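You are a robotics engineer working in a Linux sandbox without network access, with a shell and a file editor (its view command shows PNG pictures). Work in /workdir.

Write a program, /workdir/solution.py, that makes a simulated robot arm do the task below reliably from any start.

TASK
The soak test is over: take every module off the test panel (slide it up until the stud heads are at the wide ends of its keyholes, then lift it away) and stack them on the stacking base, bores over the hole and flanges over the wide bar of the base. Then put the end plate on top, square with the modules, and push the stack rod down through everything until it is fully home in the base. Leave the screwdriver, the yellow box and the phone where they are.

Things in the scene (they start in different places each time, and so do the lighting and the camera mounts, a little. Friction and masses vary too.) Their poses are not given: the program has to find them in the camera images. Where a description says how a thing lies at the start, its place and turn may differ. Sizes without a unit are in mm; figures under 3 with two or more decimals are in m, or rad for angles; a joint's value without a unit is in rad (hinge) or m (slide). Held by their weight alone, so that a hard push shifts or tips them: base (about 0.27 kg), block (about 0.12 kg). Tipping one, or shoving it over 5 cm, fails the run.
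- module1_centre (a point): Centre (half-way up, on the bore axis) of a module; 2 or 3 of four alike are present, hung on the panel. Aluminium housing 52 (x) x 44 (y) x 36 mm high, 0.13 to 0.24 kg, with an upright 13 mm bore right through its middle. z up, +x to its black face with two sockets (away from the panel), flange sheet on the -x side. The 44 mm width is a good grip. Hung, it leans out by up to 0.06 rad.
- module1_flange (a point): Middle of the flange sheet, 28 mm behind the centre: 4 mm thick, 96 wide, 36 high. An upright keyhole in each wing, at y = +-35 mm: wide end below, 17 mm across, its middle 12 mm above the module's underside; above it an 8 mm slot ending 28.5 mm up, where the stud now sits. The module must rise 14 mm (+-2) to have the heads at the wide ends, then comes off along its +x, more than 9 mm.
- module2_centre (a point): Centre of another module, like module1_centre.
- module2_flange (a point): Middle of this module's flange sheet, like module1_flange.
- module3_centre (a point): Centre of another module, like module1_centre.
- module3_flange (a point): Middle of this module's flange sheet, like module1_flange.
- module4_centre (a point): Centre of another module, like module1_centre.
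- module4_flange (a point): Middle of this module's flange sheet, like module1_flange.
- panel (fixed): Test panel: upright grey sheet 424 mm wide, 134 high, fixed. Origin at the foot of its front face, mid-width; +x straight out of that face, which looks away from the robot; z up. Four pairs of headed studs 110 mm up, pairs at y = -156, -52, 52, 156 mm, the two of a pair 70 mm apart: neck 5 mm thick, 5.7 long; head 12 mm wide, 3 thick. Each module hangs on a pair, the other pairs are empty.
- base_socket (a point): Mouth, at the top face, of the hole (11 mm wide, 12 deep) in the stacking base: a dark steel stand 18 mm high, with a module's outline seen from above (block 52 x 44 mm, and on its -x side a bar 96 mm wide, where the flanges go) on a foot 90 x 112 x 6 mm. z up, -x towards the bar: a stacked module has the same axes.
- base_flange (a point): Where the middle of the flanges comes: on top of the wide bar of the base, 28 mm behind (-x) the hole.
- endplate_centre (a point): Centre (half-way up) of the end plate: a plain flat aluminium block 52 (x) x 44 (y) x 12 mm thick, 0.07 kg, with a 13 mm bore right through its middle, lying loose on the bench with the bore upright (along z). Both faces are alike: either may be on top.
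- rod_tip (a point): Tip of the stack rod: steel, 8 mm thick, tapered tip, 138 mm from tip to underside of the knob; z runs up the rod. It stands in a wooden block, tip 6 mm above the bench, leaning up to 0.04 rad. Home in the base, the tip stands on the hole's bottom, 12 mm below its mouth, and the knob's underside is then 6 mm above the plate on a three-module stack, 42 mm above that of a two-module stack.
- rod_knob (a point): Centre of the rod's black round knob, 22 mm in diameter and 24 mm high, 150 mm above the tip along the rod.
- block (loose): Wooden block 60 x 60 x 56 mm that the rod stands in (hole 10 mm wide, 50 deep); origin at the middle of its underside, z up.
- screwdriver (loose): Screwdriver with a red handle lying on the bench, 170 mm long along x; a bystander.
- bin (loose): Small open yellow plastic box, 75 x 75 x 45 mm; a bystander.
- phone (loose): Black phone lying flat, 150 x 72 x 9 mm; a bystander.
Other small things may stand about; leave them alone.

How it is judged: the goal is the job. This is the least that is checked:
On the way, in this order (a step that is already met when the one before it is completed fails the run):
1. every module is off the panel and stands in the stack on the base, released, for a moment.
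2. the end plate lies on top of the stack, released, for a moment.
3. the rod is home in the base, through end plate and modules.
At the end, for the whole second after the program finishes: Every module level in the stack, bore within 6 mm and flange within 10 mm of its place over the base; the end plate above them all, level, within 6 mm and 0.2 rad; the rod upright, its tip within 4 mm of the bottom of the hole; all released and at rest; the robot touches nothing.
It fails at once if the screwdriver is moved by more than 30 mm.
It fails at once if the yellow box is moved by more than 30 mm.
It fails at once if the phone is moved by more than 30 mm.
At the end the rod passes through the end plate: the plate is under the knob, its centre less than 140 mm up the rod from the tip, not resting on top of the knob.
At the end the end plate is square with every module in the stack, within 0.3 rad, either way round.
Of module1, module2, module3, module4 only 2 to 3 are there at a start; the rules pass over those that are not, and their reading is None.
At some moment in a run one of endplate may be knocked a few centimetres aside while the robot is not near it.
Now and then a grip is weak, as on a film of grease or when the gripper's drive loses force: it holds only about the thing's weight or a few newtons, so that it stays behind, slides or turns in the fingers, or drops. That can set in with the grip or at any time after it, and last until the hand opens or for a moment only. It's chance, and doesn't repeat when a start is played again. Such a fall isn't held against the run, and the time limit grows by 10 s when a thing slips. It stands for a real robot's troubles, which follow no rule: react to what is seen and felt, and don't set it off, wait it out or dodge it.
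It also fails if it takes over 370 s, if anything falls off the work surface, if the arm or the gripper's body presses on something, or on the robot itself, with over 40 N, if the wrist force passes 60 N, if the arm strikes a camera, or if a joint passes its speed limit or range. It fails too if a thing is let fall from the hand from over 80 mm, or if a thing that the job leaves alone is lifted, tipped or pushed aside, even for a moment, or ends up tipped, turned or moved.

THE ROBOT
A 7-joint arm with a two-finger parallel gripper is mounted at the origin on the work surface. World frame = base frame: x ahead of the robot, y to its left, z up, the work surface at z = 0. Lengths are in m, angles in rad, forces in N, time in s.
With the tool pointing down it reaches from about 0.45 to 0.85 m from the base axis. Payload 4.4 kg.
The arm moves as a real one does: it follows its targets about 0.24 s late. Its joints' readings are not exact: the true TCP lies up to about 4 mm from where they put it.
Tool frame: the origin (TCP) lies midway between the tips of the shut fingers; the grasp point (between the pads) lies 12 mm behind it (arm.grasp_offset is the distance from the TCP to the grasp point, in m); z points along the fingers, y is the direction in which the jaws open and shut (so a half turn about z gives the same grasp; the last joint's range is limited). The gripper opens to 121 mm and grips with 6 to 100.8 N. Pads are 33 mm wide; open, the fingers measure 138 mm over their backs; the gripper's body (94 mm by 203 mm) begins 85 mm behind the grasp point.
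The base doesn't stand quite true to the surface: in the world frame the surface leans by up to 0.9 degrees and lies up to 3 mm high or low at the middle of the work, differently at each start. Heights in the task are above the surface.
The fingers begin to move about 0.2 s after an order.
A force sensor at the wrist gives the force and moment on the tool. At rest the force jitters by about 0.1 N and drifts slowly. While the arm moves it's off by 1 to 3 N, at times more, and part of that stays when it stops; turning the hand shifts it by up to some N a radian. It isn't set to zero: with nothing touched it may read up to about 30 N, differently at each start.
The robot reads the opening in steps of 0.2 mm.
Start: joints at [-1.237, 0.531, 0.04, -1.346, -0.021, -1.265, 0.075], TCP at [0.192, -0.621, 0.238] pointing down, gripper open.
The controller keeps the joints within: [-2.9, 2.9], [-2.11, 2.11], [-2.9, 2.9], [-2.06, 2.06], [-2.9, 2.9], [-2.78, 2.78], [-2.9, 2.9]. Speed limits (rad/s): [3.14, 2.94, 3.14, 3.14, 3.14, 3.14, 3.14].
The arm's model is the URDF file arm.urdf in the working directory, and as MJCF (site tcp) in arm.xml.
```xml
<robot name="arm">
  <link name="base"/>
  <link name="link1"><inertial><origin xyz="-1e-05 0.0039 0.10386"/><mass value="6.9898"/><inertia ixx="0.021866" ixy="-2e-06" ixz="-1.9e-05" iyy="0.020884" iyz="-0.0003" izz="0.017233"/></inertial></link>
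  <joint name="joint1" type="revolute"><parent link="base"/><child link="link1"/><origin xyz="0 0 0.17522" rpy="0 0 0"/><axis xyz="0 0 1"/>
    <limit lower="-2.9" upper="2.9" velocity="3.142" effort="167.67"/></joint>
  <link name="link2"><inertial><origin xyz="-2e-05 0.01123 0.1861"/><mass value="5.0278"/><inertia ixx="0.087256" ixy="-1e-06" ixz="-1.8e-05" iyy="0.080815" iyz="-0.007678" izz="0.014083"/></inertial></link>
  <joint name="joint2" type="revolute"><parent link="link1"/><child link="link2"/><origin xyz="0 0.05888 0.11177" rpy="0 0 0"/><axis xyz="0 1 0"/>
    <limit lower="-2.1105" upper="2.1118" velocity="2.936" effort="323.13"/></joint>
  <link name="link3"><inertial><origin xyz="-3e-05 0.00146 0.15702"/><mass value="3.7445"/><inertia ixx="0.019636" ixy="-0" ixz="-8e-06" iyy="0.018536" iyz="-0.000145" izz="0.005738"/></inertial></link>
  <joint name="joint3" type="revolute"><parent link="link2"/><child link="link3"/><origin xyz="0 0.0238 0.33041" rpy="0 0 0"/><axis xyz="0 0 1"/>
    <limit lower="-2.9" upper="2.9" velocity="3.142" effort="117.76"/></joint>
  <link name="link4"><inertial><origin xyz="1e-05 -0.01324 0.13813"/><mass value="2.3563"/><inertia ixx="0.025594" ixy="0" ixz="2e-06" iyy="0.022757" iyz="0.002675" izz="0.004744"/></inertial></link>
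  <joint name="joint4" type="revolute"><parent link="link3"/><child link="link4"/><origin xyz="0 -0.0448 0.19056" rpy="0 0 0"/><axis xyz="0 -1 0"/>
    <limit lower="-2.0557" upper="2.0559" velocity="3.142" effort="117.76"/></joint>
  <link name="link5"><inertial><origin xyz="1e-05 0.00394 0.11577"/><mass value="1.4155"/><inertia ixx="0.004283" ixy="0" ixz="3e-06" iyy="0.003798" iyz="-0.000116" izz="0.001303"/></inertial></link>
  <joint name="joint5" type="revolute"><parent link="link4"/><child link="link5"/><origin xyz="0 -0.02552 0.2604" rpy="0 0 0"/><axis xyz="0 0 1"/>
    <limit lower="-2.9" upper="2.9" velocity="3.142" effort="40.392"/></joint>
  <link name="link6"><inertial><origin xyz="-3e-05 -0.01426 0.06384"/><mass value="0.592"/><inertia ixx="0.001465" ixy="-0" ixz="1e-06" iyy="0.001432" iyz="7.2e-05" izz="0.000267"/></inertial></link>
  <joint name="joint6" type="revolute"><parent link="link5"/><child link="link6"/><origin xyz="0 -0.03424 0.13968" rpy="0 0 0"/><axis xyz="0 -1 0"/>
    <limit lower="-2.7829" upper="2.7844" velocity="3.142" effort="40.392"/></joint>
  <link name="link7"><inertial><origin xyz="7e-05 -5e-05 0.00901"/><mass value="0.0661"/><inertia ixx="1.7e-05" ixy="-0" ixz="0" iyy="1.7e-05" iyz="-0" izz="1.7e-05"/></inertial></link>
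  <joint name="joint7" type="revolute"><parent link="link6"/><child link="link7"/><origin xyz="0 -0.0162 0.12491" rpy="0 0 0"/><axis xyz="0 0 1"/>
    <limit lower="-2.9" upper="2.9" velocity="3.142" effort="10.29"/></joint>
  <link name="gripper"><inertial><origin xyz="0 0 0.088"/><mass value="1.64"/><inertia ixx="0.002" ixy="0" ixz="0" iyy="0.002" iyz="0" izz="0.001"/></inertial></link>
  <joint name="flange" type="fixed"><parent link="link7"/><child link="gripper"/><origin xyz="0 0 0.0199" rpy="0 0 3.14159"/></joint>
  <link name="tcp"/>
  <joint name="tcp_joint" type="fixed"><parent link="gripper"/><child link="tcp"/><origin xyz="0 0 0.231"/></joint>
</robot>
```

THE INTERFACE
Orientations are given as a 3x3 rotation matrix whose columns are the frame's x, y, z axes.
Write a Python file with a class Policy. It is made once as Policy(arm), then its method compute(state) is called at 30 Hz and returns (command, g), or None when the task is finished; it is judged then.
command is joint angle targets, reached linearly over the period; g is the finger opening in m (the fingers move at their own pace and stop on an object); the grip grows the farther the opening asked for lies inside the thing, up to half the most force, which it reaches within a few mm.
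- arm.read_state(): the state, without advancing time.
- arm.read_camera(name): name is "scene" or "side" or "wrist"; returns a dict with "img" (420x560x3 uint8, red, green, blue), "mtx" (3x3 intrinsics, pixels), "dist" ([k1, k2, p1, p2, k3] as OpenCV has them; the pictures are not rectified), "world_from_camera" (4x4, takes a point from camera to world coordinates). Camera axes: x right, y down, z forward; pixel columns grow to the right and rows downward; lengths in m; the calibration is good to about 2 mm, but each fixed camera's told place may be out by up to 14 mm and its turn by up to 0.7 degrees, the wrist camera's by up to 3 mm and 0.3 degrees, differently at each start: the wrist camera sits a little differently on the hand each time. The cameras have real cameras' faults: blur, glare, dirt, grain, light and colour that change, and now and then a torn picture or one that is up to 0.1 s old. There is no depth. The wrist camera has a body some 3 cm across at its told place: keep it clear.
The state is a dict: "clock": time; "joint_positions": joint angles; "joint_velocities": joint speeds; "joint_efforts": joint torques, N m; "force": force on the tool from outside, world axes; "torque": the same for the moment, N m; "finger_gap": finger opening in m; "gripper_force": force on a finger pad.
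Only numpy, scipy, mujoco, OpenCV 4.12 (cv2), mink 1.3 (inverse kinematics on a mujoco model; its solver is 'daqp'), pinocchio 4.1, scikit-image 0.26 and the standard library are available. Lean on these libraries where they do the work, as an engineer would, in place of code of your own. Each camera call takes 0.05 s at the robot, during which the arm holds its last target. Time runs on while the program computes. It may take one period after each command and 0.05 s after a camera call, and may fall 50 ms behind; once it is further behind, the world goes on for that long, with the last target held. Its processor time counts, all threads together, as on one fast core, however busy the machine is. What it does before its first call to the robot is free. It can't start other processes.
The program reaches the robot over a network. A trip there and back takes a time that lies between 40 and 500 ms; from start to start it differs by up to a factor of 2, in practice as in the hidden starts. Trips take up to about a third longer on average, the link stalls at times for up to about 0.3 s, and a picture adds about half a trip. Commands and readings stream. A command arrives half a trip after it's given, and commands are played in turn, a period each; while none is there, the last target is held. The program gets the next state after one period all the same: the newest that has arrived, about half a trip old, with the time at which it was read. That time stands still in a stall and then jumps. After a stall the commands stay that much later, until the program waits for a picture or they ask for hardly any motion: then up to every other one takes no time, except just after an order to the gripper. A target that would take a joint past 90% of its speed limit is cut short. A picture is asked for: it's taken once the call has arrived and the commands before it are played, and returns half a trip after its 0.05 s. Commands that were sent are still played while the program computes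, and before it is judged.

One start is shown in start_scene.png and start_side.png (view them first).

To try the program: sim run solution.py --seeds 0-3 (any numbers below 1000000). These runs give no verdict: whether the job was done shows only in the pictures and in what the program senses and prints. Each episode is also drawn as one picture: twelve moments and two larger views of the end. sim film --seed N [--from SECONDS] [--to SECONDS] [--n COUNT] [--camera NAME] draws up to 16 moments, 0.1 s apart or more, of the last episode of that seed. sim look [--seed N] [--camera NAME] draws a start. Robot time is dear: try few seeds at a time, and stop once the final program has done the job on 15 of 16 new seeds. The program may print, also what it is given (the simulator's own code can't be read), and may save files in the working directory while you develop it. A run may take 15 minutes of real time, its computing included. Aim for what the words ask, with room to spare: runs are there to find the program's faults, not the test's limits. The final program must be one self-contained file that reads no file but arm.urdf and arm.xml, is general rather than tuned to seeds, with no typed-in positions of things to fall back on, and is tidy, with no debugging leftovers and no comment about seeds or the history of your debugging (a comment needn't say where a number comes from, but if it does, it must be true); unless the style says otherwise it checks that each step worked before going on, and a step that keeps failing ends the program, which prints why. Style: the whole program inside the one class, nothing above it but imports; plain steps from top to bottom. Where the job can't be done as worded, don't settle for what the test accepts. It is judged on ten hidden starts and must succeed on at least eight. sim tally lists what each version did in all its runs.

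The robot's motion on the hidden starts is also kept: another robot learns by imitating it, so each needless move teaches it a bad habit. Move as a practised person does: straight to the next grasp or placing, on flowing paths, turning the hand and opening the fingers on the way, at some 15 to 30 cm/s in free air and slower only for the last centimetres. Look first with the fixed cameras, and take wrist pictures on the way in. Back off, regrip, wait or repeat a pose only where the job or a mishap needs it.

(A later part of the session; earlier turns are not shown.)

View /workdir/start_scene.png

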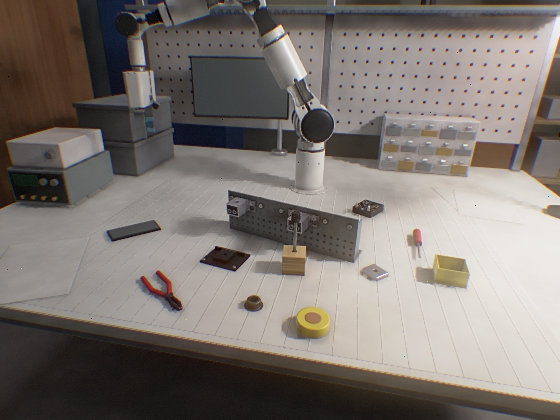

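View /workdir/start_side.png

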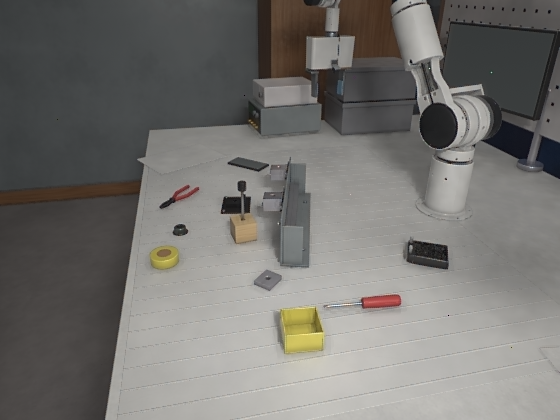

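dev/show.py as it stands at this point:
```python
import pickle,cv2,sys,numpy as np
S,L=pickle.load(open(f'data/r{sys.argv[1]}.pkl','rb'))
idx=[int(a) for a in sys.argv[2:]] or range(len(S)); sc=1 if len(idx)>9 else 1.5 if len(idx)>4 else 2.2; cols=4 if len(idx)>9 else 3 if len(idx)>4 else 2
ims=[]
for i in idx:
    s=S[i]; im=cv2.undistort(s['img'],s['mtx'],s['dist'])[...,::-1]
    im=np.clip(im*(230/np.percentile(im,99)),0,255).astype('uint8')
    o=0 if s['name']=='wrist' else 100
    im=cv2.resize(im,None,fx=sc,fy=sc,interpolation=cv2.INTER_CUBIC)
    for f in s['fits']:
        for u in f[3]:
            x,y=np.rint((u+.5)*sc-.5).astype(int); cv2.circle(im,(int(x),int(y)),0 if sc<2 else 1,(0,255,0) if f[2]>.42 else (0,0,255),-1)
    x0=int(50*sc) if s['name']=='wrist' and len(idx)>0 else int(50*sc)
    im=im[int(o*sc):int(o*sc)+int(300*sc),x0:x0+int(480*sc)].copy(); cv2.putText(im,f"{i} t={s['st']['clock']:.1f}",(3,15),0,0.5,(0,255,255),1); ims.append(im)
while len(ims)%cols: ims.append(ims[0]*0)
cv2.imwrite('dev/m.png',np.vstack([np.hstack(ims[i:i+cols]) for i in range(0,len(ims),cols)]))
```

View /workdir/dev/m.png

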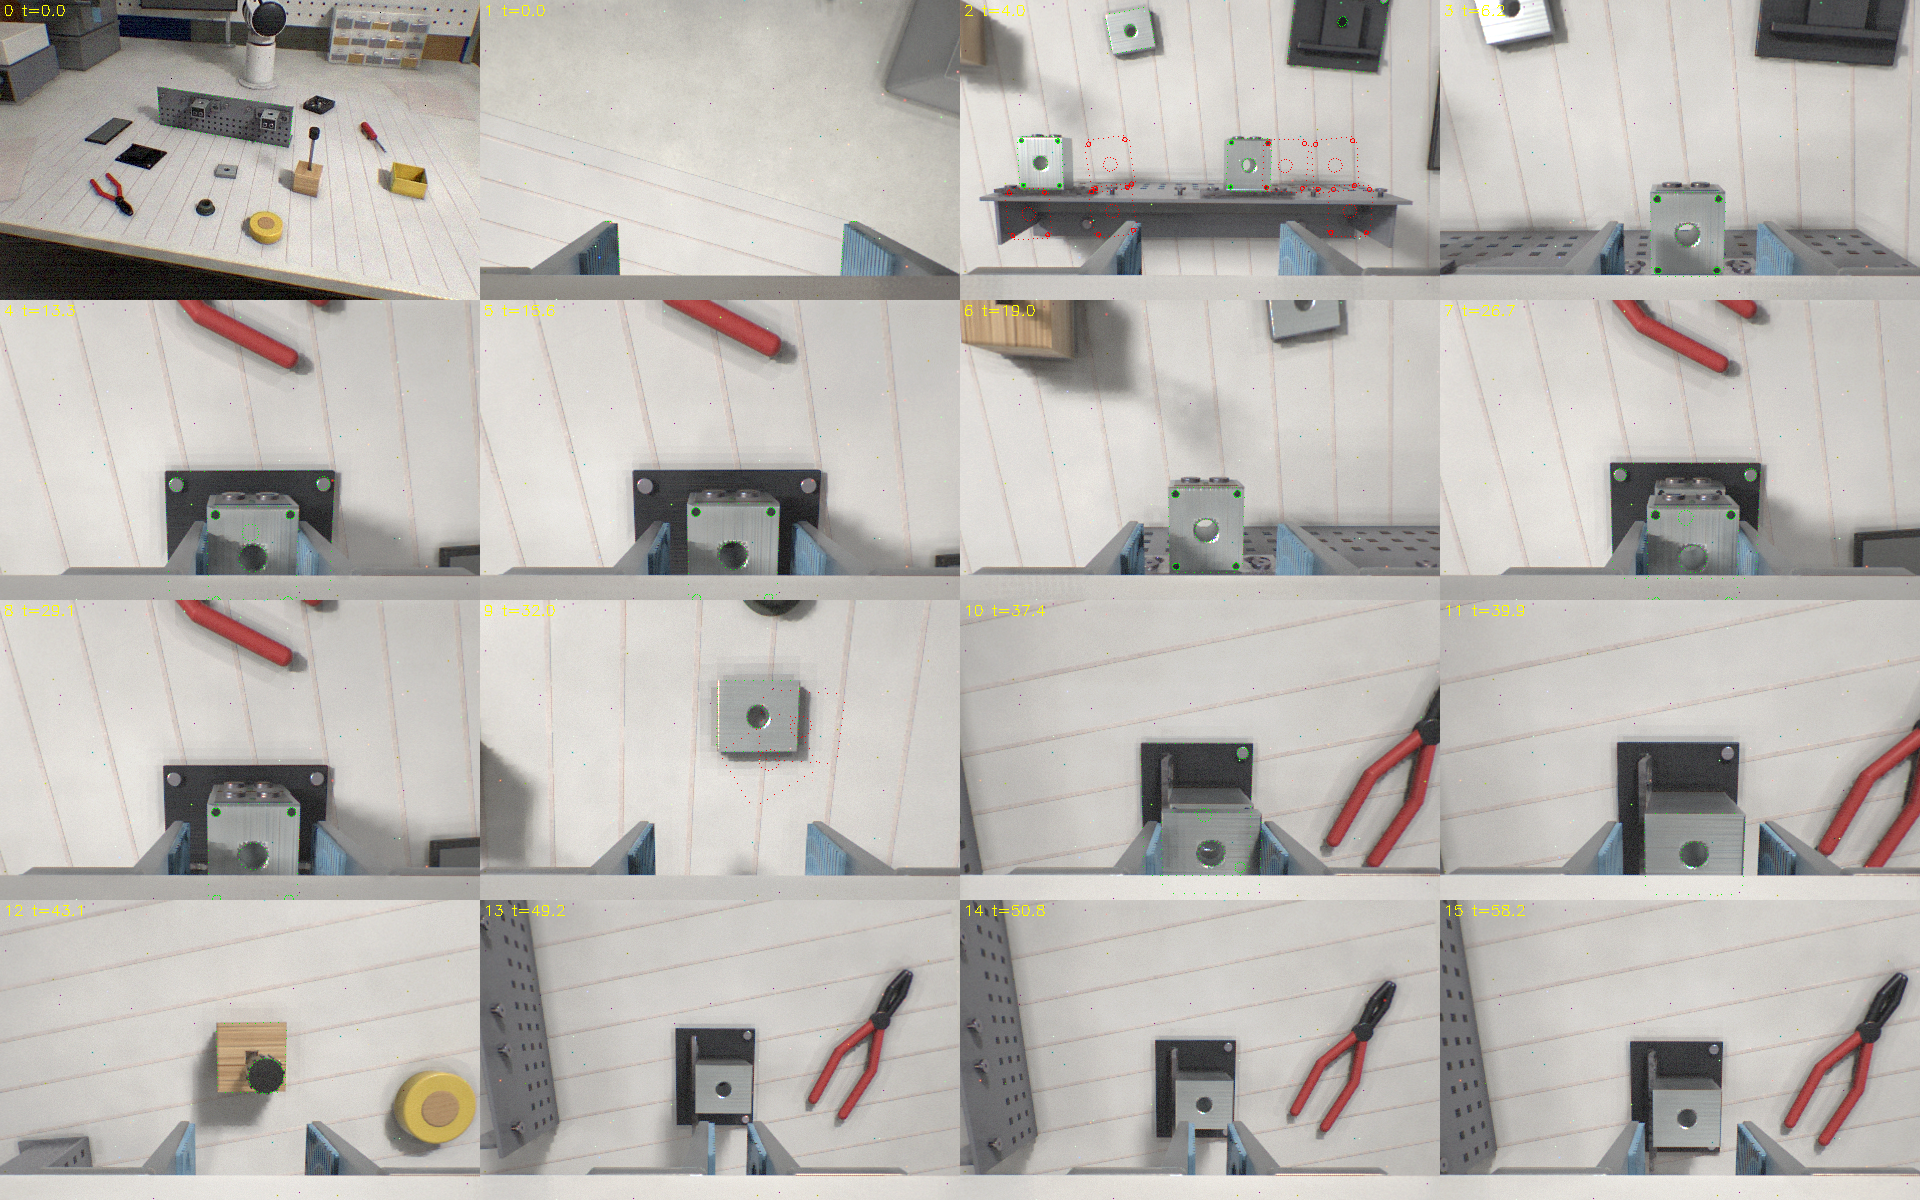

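```bash
cd /workdir; cat > dev/lg.py <<'E'
import pickle,sys,numpy as np
np.set_printoptions(precision=1,suppress=True,linewidth=200)
S,L=pickle.load(open(f'data/r{sys.argv[1]}.pkl','rb')); a,b=map(float,sys.argv[2:4]); k=int(sys.argv[4]) if len(sys.argv)>4 else 1
f0=None
for st,goal,gap,hand in L[::k]:
    if a<=st['clock']<=b:
        if f0 is None: f0=st['force']; t0=st['torque']
        print(f"{st['clock']:.2f}",goal[:3]*1000,hand[:3]*1000,st['force']-f0,(st['torque']-t0)*10,f"{gap*1000:.1f} {st['finger_gap']*1000:.1f} {st['gripper_force']:.1f}")
E
python dev/lg.py 5 7.2 10.4 2; echo; python dev/lg.py 5 14.3 16; echo; python dev/lg.py 5 44.5 49 3; sim film --seed 5 --from 44 --to 49 --n 12 --camera side; python dev/show.py 5 4 10 12 11
```

View /workdir/dev/m.png

View /workdir/pics/film_13_5.png

```text
7.25 [ 505.4 -117.6   95.7] [ 507.  -118.6  133.4] [0. 0. 0.] [0. 0. 0.] 56.0 59.4 0.0
7.32 [ 505.4 -117.6   95.4] [ 506.7 -118.5  129.2] [-0.4  0.7 -0.5] [0.3 0.1 0.2] 56.0 56.8 0.0
7.38 [ 505.4 -117.6   95.4] [ 506.4 -118.5  124.5] [ 0.3 -0.  -1.1] [0.2 0.1 0.2] 56.0 56.2 0.0
7.45 [ 505.4 -117.6   95.4] [ 506.1 -118.4  119.6] [-0.2 -0.  -1.1] [0.2 0.2 0.2] 56.0 56.1 0.0
7.52 [ 505.4 -117.6   95.4] [ 505.9 -118.4  114.8] [-0.2  0.8 -0.9] [0.3 0.1 0.2] 56.0 56.1 0.0
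7.58 [ 505.4 -117.6   95.4] [ 505.8 -118.4  110.6] [-0.3  0.3 -1.5] [ 0.2 -0.   0.1] 56.0 56.1 0.0
7.65 [ 505.4 -117.6   95.4] [ 505.5 -118.4  105.3] [-0.   0.5 -1.5] [0.1 0.1 0.2] 56.0 56.1 0.0
7.72 [ 505.4 -117.6   95.4] [ 505.2 -118.3  101.3] [-0.1  0.4 -1.8] [ 0.   0.2 -0. ] 56.0 56.1 0.0
7.78 [ 505.4 -117.6   95.4] [ 505.  -118.2   98.7] [-0.   0.3 -1.4] [0.3 0.1 0.3] 56.0 56.1 0.0
7.85 [ 505.4 -117.6   95.4] [ 505.1 -118.1   97.3] [-0.2  0.3 -1.7] [0.1 0.  0.2] 40.0 56.1 0.0
7.91 [ 505.4 -117.6   95.4] [ 505.3 -118.    96.6] [ 0.1  0.3 -1.3] [0.3 0.2 0. ] 40.0 56.1 0.0
7.98 [ 505.4 -117.6   95.4] [ 505.4 -117.9   96.2] [-0.3  0.6 -1.3] [0.2 0.  0. ] 40.0 56.1 0.0
8.06 [ 505.4 -117.6   95.4] [ 505.5 -117.8   96. ] [-0.1  0.8 -1.1] [0.1 0.1 0.2] 40.0 56.1 0.0
8.12 [ 505.4 -117.6   95.4] [ 505.5 -117.7   95.9] [-0.   0.5 -1.3] [0.3 0.2 0.1] 40.0 56.1 0.0
8.18 [ 505.4 -117.6   95.4] [ 505.5 -117.7   95.7] [-0.2  0.4 -1.2] [0.3 0.3 0.1] 40.0 56.1 0.0
8.25 [ 505.4 -117.6   95.4] [ 505.5 -117.7   95.6] [-0.3  0.7 -1.1] [0.1 0.1 0.1] 40.0 56.1 0.0
8.32 [ 505.4 -117.6   95.4] [ 505.4 -117.7   95.5] [-0.3  0.7 -1. ] [ 0.1  0.1 -0. ] 40.0 56.1 0.0
8.37 [ 505.4 -117.6   95.4] [ 505.4 -117.7   95.5] [-0.2  0.6 -1.1] [0.2 0.1 0.1] 40.0 54.1 0.0
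8.45 [ 505.4 -117.6   95.4] [ 505.4 -117.7   95.5] [ 0.3  3.4 -1.4] [ 2.7 -0.3 -0.1] 40.0 44.2 1.0
8.51 [ 505.4 -117.6   96.6] [ 505.4 -117.7   95.5] [-0.2  0.8 -0.5] [1.1 0.1 1.2] 40.0 43.9 50.3
8.58 [ 505.4 -117.6   99.2] [ 505.4 -117.7   95.5] [-0.1  0.7 -0.4] [0.7 0.1 1.2] 40.0 43.9 50.3
8.65 [ 505.4 -117.6  101.7] [ 505.4 -117.7   95.5] [-0.2  0.8 -0.4] [ 0.9 -0.   1.1] 40.0 43.9 50.3
8.71 [ 505.4 -117.6  104.3] [ 505.4 -117.7   95.4] [-0.1  0.7 -0.4] [0.9 0.2 1.2] 40.0 43.9 50.3
8.78 [ 505.4 -117.6  106.8] [ 505.4 -117.7   95.5] [-0.2  0.7 -0.4] [0.9 0.3 1.2] 40.0 43.9 50.3
8.85 [ 505.4 -117.6  109. ] [ 505.4 -117.7   95.5] [-0.1  0.5 -0.4] [ 0.9 -0.1  1.3] 40.0 43.9 50.3
8.91 [ 505.4 -117.6  109.4] [ 505.4 -117.7   95.5] [-0.3  0.6 -0.5] [0.8 0.2 1.4] 40.0 43.9 50.3
8.99 [ 505.4 -117.6  109.4] [ 505.4 -117.7   95.6] [ 1.6  0.1 -3.9] [-0.5 -5.7  1.1] 40.0 43.9 50.3
9.04 [ 505.4 -117.6  109.4] [ 505.4 -117.7   96.3] [ 2.4  0.4 -4.5] [-0.7 -7.6  1.1] 40.0 43.9 50.3
9.12 [ 505.4 -117.6  109.4] [ 505.4 -117.7   98.4] [ 2.2  0.6 -3.6] [-0.6 -7.3  0.7] 40.0 43.9 50.3
9.19 [ 505.4 -117.6  109.4] [ 505.4 -117.7  101.2] [ 2.2  0.2 -3.7] [-0.6 -7.   0.6] 40.0 43.9 50.3
9.25 [ 505.4 -117.6  109.4] [ 505.4 -117.7  103.5] [ 1.9  0.2 -3.5] [-0.5 -6.1  0.6] 40.0 43.9 50.3
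9.32 [ 505.4 -117.6  109.4] [ 505.4 -117.7  105.8] [ 1.8  0.7 -3.2] [-0.4 -5.2  0.8] 40.0 43.9 50.3
9.39 [ 505.4 -117.6  109.4] [ 505.4 -117.7  107.5] [ 1.6  0.3 -3.6] [-0.4 -5.1  0.7] 40.0 43.9 50.3
9.45 [ 506.2 -117.7  109.3] [ 505.4 -117.7  108.2] [ 1.4  0.3 -3.7] [-0.3 -5.3  0.6] 40.0 43.9 50.3
9.52 [ 507.8 -117.9  109.2] [ 505.4 -117.7  108.7] [ 1.8  0.2 -3.8] [-0.5 -5.6  0.7] 40.0 43.9 50.3
9.58 [ 509.4 -118.1  109.1] [ 505.4 -117.7  108.9] [ 1.6  0.2 -3.8] [-0.5 -5.8  0.6] 40.0 43.9 50.3
9.65 [ 511.  -118.2  109.1] [ 505.4 -117.7  109. ] [ 2.1  0.1 -3.6] [-0.5 -6.2  0.6] 40.0 43.9 50.3
9.72 [ 512.6 -118.4  109. ] [ 505.4 -117.7  109.1] [ 2.2  0.4 -3.9] [-0.4 -6.3  0.8] 40.0 43.9 50.3
9.78 [ 514.2 -118.6  108.9] [ 505.4 -117.7  109.2] [ 2.2  0.1 -3.9] [-0.5 -6.3  0.7] 40.0 43.9 50.3
9.86 [ 515.9 -118.8  108.8] [ 505.4 -117.7  109.3] [ 1.5  0.4 -3.7] [-0.2 -4.3  0.7] 40.0 43.9 50.3
9.91 [ 517.5 -118.9  108.7] [ 505.5 -117.7  109.5] [ 0.2  0.7 -3.5] [ 0.1 -1.2  0.2] 40.0 43.9 50.3
9.98 [ 518.3 -119.   108.7] [ 506.1 -117.8  109.8] [-0.4  0.6 -3.3] [ 0.3 -0.   0.2] 40.0 43.9 50.3
10.06 [ 518.5 -119.1  108.7] [ 507.7 -118.1  109.7] [-0.   0.2 -3.3] [ 0.1 -0.3  0. ] 40.0 43.9 50.3
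10.12 [ 519.6 -119.2  109.1] [ 509.  -118.3  109.6] [ 0.   0.7 -3.3] [ 0.1 -0.4  0.1] 40.0 43.9 50.3
10.19 [ 522.5 -119.5  110.3] [ 510.8 -118.5  109.3] [-0.   0.7 -3.5] [ 0.1 -0.3  0.2] 40.0 43.9 50.3
10.25 [ 526.9 -120.   114. ] [ 512.2 -118.7  109.1] [-0.2  0.2 -3.7] [ 0.3 -0.3  0.2] 40.0 43.9 50.3
10.31 [ 531.2 -120.4  121.7] [ 513.5 -118.8  108.9] [-0.3  0.8 -3.5] [ 0.3 -0.4  0.2] 40.0 43.9 50.3
10.38 [ 534.1 -120.8  133.9] [ 515.1 -118.9  108.8] [-0.3  0.4 -3.4] [ 0.3 -0.6  0.1] 40.0 43.9 50.3

14.31 [ 651.9 -253.5   30.6] [ 654.9 -252.2   53.4] [0. 0. 0.] [0. 0. 0.] 40.0 43.9 50.3
14.34 [ 651.9 -253.5   30.5] [ 654.7 -252.3   52.4] [-0.1 -0.3 -0.4] [-0.1  0.  -0.2] 40.0 43.9 50.3
14.38 [ 651.9 -253.5   30.2] [ 654.4 -252.4   50.8] [-0.  -0.4 -0.4] [-0.1  0.1 -0.1] 40.0 43.9 50.3
14.41 [ 651.9 -253.5   29.8] [ 654.1 -252.5   49.7] [ 0.1 -0.1  0. ] [-0.2 -0.1  0. ] 40.0 43.9 50.3
14.43 [ 651.9 -253.5   29.4] [ 653.9 -252.6   48.4] [ 0.2 -0.3 -0.3] [-0.1  0.1 -0.1] 40.0 43.9 50.3
14.48 [ 651.9 -253.5   29. ] [ 653.3 -252.7   45.8] [-0.3 -0.4 -0.6] [-0.2  0.   0. ] 40.0 43.9 50.3
14.53 [ 651.9 -253.5   28.6] [ 652.8 -252.9   43.5] [-0.6  0.1 -0.3] [-0.2  0.2 -0.1] 40.0 43.9 50.3
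14.55 [ 651.9 -253.5   28.2] [ 652.5 -253.    42.2] [-0.7 -0.3 -0.1] [-0.1  0.4  0. ] 40.0 43.9 50.3
14.59 [ 651.9 -253.5   27.9] [ 652.3 -253.1   40.1] [-0.2 -0.2 -0.8] [ 0.1  0.1 -0.1] 40.0 43.9 50.3
14.62 [ 651.9 -253.5   27.5] [ 652.2 -253.1   39. ] [-0.3 -0.2 -0.5] [ 0.1  0.2 -0.1] 40.0 43.9 50.3
14.64 [ 651.9 -253.5   27.1] [ 652.1 -253.2   37.9] [-0.3 -0.3 -0.5] [-0.1  0.2 -0.1] 40.0 43.9 50.3
14.68 [ 651.9 -253.5   26.7] [ 651.9 -253.3   36.1] [-0.4 -0.2 -0.2] [-0.2  0.1  0.1] 40.0 43.9 50.3
14.70 [ 651.9 -253.5   26.3] [ 651.9 -253.4   35.5] [-0.5  0.1 -0.8] [-0.1  0.1 -0. ] 40.0 43.9 50.3
14.73 [ 651.9 -253.5   25.9] [ 651.8 -253.4   34.4] [-0.3  0.3 -0.6] [-0.2  0.1 -0.1] 40.0 43.9 50.3
14.78 [ 651.9 -253.5   25.5] [ 651.8 -253.4   33.2] [-0.5 -0.2 -0.8] [-0.2  0.2  0. ] 40.0 43.9 50.3
14.82 [ 651.9 -253.5   25.1] [ 651.8 -253.4   32.2] [-0.6 -0.3 -0.6] [-0.1  0.2 -0.1] 40.0 43.9 50.3
14.85 [ 651.9 -253.5   24.7] [ 651.8 -253.4   31.8] [-0.5 -0.3 -0.4] [ 0.   0.3 -0.1] 40.0 43.9 50.3
14.88 [ 651.9 -253.5   24.3] [ 651.9 -253.4   31.3] [-0.6 -0.3 -0.5] [-0.1  0.  -0.1] 40.0 43.9 50.3
14.91 [ 651.9 -253.5   23.9] [ 651.9 -253.4   30.9] [-0.6 -0.1 -0.6] [-0.   0.2 -0.1] 40.0 43.9 50.3
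14.95 [ 651.9 -253.5   23.5] [ 652.  -253.5   30.4] [-0.3 -0.3 -0.7] [-0.   0.2 -0.1] 40.0 43.9 50.3
14.99 [ 651.9 -253.5   23.1] [ 652.  -253.5   29.9] [-0.3  0.2 -0.3] [-0.2  0.2  0. ] 40.0 43.9 50.3
15.03 [ 651.9 -253.5   22.7] [ 652.  -253.5   29.5] [-0.4  0.2 -0.3] [-0.1  0.3  0.1] 40.0 43.9 50.3
15.05 [ 652.1 -253.5   29.4] [ 652.1 -253.5   29.4] [-2.1  1.2  8.8] [ 1.8  2.3 -0. ] 40.0 43.9 50.3
15.09 [ 652.1 -253.5   29.4] [ 652.1 -253.6   29.3] [-2.5  2.6 14.8] [5.3 3.2 0.2] 66.0 43.9 50.3
15.12 [ 652.1 -253.5   29.4] [ 652.2 -253.7   29.3] [-2.7  1.9 13.3] [ 4.1  3.6 -0. ] 66.0 43.9 50.3
15.15 [ 652.1 -253.5   29.4] [ 652.4 -253.9   29.4] [-2.5  1.8 14.8] [4.8 3.9 0.1] 66.0 43.9 50.3
15.18 [ 652.1 -253.5   29.4] [ 652.5 -254.    29.3] [-3.2  2.4 19.4] [6.9 5.7 0.3] 66.0 43.9 50.3
15.21 [ 652.1 -253.5   29.4] [ 652.5 -254.1   29.3] [-3.6  2.7 21.6] [ 8.3  6.5 -0.1] 66.0 43.9 50.3
15.25 [ 652.1 -253.5   29.4] [ 652.6 -254.1   29.3] [-4.4  3.  24.8] [9.4 8.2 0. ] 66.0 43.9 50.3
15.26 [ 652.1 -253.5   29.4] [ 652.7 -254.2   29.3] [-4.4  3.1 25.4] [9.6 8.6 0.1] 66.0 43.9 50.3
15.26 [ 652.1 -253.5   29.4] [ 652.7 -254.2   29.3] [-4.4  3.1 25.4] [9.6 8.6 0.1] 66.0 43.9 50.3
15.26 [ 652.1 -253.5   29.4] [ 652.7 -254.2   29.3] [-4.4  3.1 25.4] [9.6 8.6 0.1] 66.0 43.9 50.3
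15.38 [ 652.1 -253.5   29.4] [ 652.9 -254.5   29.3] [-5.3  4.5 35.3] [14.  12.3 -0. ] 66.0 43.9 50.3
15.42 [ 652.1 -253.5   29.4] [ 653.1 -254.6   29.3] [-5.4  4.4 36.1] [14.5 12.8  0. ] 66.0 43.9 50.3
15.45 [ 652.1 -253.5   29.4] [ 653.1 -254.7   29.3] [-5.1  3.9 32.8] [12.9 12.1 -0. ] 66.0 43.9 50.3
15.48 [ 652.1 -253.5   29.4] [ 653.2 -254.7   29.3] [-4.7  3.3 28.5] [11.  11.   0.1] 66.0 43.9 50.3
15.52 [ 652.1 -253.5   29.4] [ 653.2 -254.7   29.3] [-4.1  2.2 22.6] [8.7 9.  0.1] 66.0 43.9 50.3
15.55 [ 652.1 -253.5   29.4] [ 653.2 -254.7   29.3] [-3.1  1.7 18. ] [7.2 7.4 0.2] 66.0 43.9 50.3
15.59 [ 652.1 -253.5   29.4] [ 653.2 -254.7   29.3] [ 1.1 -1.1  2.6] [-1.  -1.7  0. ] 66.0 44.5 0.0
15.62 [ 652.1 -253.5   29.4] [ 653.  -254.6   29.1] [-1.4  0.4  0.5] [ 0.1  1.  -0. ] 72.0 46.5 0.0

44.52 [693.2 194.1 133.4] [689.4 184.4 172.5] [0. 0. 0.] [0. 0. 0.] 40.0 40.0 0.0
44.62 [693.2 194.2 132.4] [691.5 188.6 163.8] [ 0.8 -0.4  1.1] [ 0.  -0.1  0.2] 40.0 40.0 0.0
44.72 [693.2 194.2 132.4] [693.3 191.2 157.1] [ 1.2 -0.5  0.8] [-0.2 -0.2  0.1] 40.0 40.0 0.0
44.82 [693.2 194.2 132.4] [693.8 192.5 150.4] [ 0.6 -0.7  0.6] [-0.2 -0.   0.1] 40.0 40.0 0.0
44.92 [693.2 194.2 132.4] [693.6 193.3 143.5] [-0.2 -0.2  0.9] [-0.4  0.1  0.1] 40.0 40.0 0.0
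45.02 [693.2 194.2 132.4] [693.2 193.7 137.6] [-0.1  0.1 -0.4] [-0.4  0.   0.2] 40.0 40.0 0.0
45.11 [693.2 194.2 132.4] [693.2 193.8 135.1] [ 0.  -0.1  0.1] [-0.5  0.1 -0. ] 40.0 40.0 0.0
45.21 [693.2 194.2 132.4] [693.3 193.9 133.7] [-0.4 -0.1  0.7] [-0.3  0.1  0. ] 18.0 40.0 0.0
45.32 [693.2 194.2 132.4] [693.3 194.1 133.2] [ 0.  -0.2  0.8] [-0.3  0.2 -0.1] 18.0 40.0 0.0
45.41 [693.2 194.2 132.4] [693.4 194.  133. ] [ 0.2 -0.2  0.8] [-0.5  0.1  0.1] 18.0 40.0 0.0
45.52 [693.2 194.2 132.4] [693.3 194.  132.7] [-0.2 -0.2  0.8] [-0.4  0.2  0.1] 18.0 40.0 0.0
45.62 [693.2 194.2 132.4] [693.3 194.  132.5] [-0.  -0.1  0.6] [-0.4  0.1  0.1] 18.0 40.0 0.0
45.71 [693.2 194.2 132.4] [693.3 194.1 132.5] [-0.1 -0.3  0.7] [-0.5  0.   0.2] 18.0 38.2 0.0
45.80 [693.2 194.2 132.4] [693.2 194.  132.4] [-0.  -0.1  0.6] [-0.5 -0.   0.1] 18.0 26.0 0.0
45.91 [693.2 194.1 133.1] [693.2 194.1 132.4] [-0.1 -0.1  0.8] [-0.5 -0.3  0.1] 18.0 20.8 50.4
46.02 [693.4 193.9 137.8] [693.2 194.1 132.4] [ 0.1 -0.1  0.8] [-0.4 -0.   0.1] 18.0 20.8 37.7
46.12 [693.7 193.3 149. ] [693.2 194.  132.4] [-0.1 -0.1  0.7] [-0.5  0.1  0.1] 18.0 21.7 2.5
46.22 [694.2 192.4 164.2] [693.2 194.1 132.4] [ 0.1 -0.3  0.9] [-0.4  0.   0.1] 18.0 21.7 2.3
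46.31 [694.7 191.5 180.1] [693.2 194.1 132.4] [-0.2 -0.1  0.8] [-0.5  0.1  0.2] 18.0 21.7 2.3
46.40 [695.2 190.3 195.8] [693.2 194.  132.4] [-0.1 -0.1  0.5] [-0.3 -0.3  0.1] 18.0 21.7 2.3
46.52 [695.1 184.7 209.1] [692.3 193.9 135.5] [-0.1  0.1 -0.5] [-0.6 -0.2  0.1] 18.0 21.9 2.3
46.62 [693.9 169.3 217.2] [692.8 194.2 145.4] [ 0.5  0.2 -1. ] [-0.3 -0.6  0.1] 18.0 21.9 2.3
46.73 [691.6 145.5 220.6] [693.7 193.9 158.8] [-0.3  0.1  0.4] [-0.4 -0.3  0.2] 18.0 21.9 2.3
46.83 [689.1 119.2 222.7] [694.6 192.9 173.9] [ 0.6 -0.1  0.4] [-0.4  0.   0.2] 18.0 19.7 0.0
46.92 [686.5  92.8 224.8] [695.2 191.2 187.5] [ 0.9  0.4 -0.5] [ 0.1 -0.1  0.1] 18.0 18.2 0.0
47.02 [683.9  66.4 226.9] [695.2 185.5 201.4] [-0.   0.3 -0. ] [ 0.6  0.  -0. ] 18.0 18.0 0.0
47.12 [681.4  40.  229. ] [694.6 174.3 210.1] [-1.2  0.9  1.5] [ 0.9  0.1 -0. ] 18.0 18.0 0.0
47.23 [678.8  13.7 231. ] [693.2 153.2 217. ] [-1.1  0.8 -0.4] [0.4 0.  0.1] 18.0 18.0 0.0
47.31 [676.2 -12.7 233.1] [690.9 133.3 220.2] [0.9 0.5 0.1] [ 0.   0.2 -0.1] 18.0 18.0 0.0
47.41 [673.6 -39.1 235.2] [688.3 108.  223.2] [ 0.6  1.2 -0.4] [-0.2  0.2  0.1] 18.0 18.0 0.0
47.52 [671.1 -65.5 237.3] [685.4  77.8 226. ] [-0.8  0.3  1.5] [-0.1  0.2  0.1] 18.0 18.0 0.0
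47.62 [668.5 -91.8 239.3] [683.1  53.8 228.2] [-1.  -0.5 -0.4] [-0.2  0.2  0.1] 18.0 18.0 0.0
47.73 [ 665.9 -118.2  241.4] [680.3  25.3 230.5] [ 0.6 -0.4  0.4] [-0.3  0.2  0. ] 18.0 18.0 0.0
47.82 [ 663.4 -144.6  243.5] [677.8   1.2 232.4] [-0.1 -0.9  0.4] [-0.   0.3  0. ] 18.0 18.0 0.0
47.92 [ 660.8 -171.   245.6] [675.2 -25.1 234.5] [0.6 0.  0.9] [-0.   0.5  0. ] 18.0 18.0 0.0
48.02 [ 658.2 -197.3  247.7] [673.  -51.4 236.6] [ 0.1 -0.1  1.2] [ 0.2  0.4 -0.1] 18.0 18.0 0.0
48.12 [ 655.7 -223.7  249.7] [669.9 -79.9 238.4] [-0.4  0.  -0.4] [-0.   0.5  0.1] 18.0 18.0 0.0
48.23 [ 653.3 -247.4  251.6] [ 667.  -106.2  240.2] [0.4 0.1 1.1] [0.2 0.6 0.1] 18.0 18.0 0.0
48.32 [ 651.9 -262.4  252.8] [ 664.6 -130.3  242.8] [-0.1 -0.9  1.7] [ 0.1  0.6 -0. ] 18.0 18.0 0.0
48.41 [ 651.4 -267.3  253.2] [ 662.3 -154.4  245.1] [-0.9 -0.3 -0. ] [0.3 0.4 0.1] 18.0 18.0 0.0
48.52 [ 651.4 -267.7  253.2] [ 659.4 -182.9  247.3] [-1.5 -0.2  1.4] [ 0.4  0.6 -0.1] 18.0 18.0 0.0
48.61 [ 651.4 -267.7  253.2] [ 657.1 -206.8  249.2] [0.  0.1 1.6] [ 0.   0.7 -0.1] 18.0 18.0 0.0
48.72 [ 651.4 -267.7  253.2] [ 654.3 -232.7  251.1] [ 0.2 -1.5  0.8] [-0.5  0.8 -0. ] 18.0 18.0 0.0
48.82 [ 651.4 -267.7  253.2] [ 652.5 -250.4  252.1] [-0.3 -2.6  1.7] [-1.   0.9 -0.2] 18.0 18.0 0.0
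48.92 [ 651.4 -267.7  253.2] [ 651.6 -260.5  252.5] [-0.8 -1.8  0.1] [-0.6  0.9 -0.1] 18.0 18.0 0.0
picture: /workdir/pics/part_0_5.png
```

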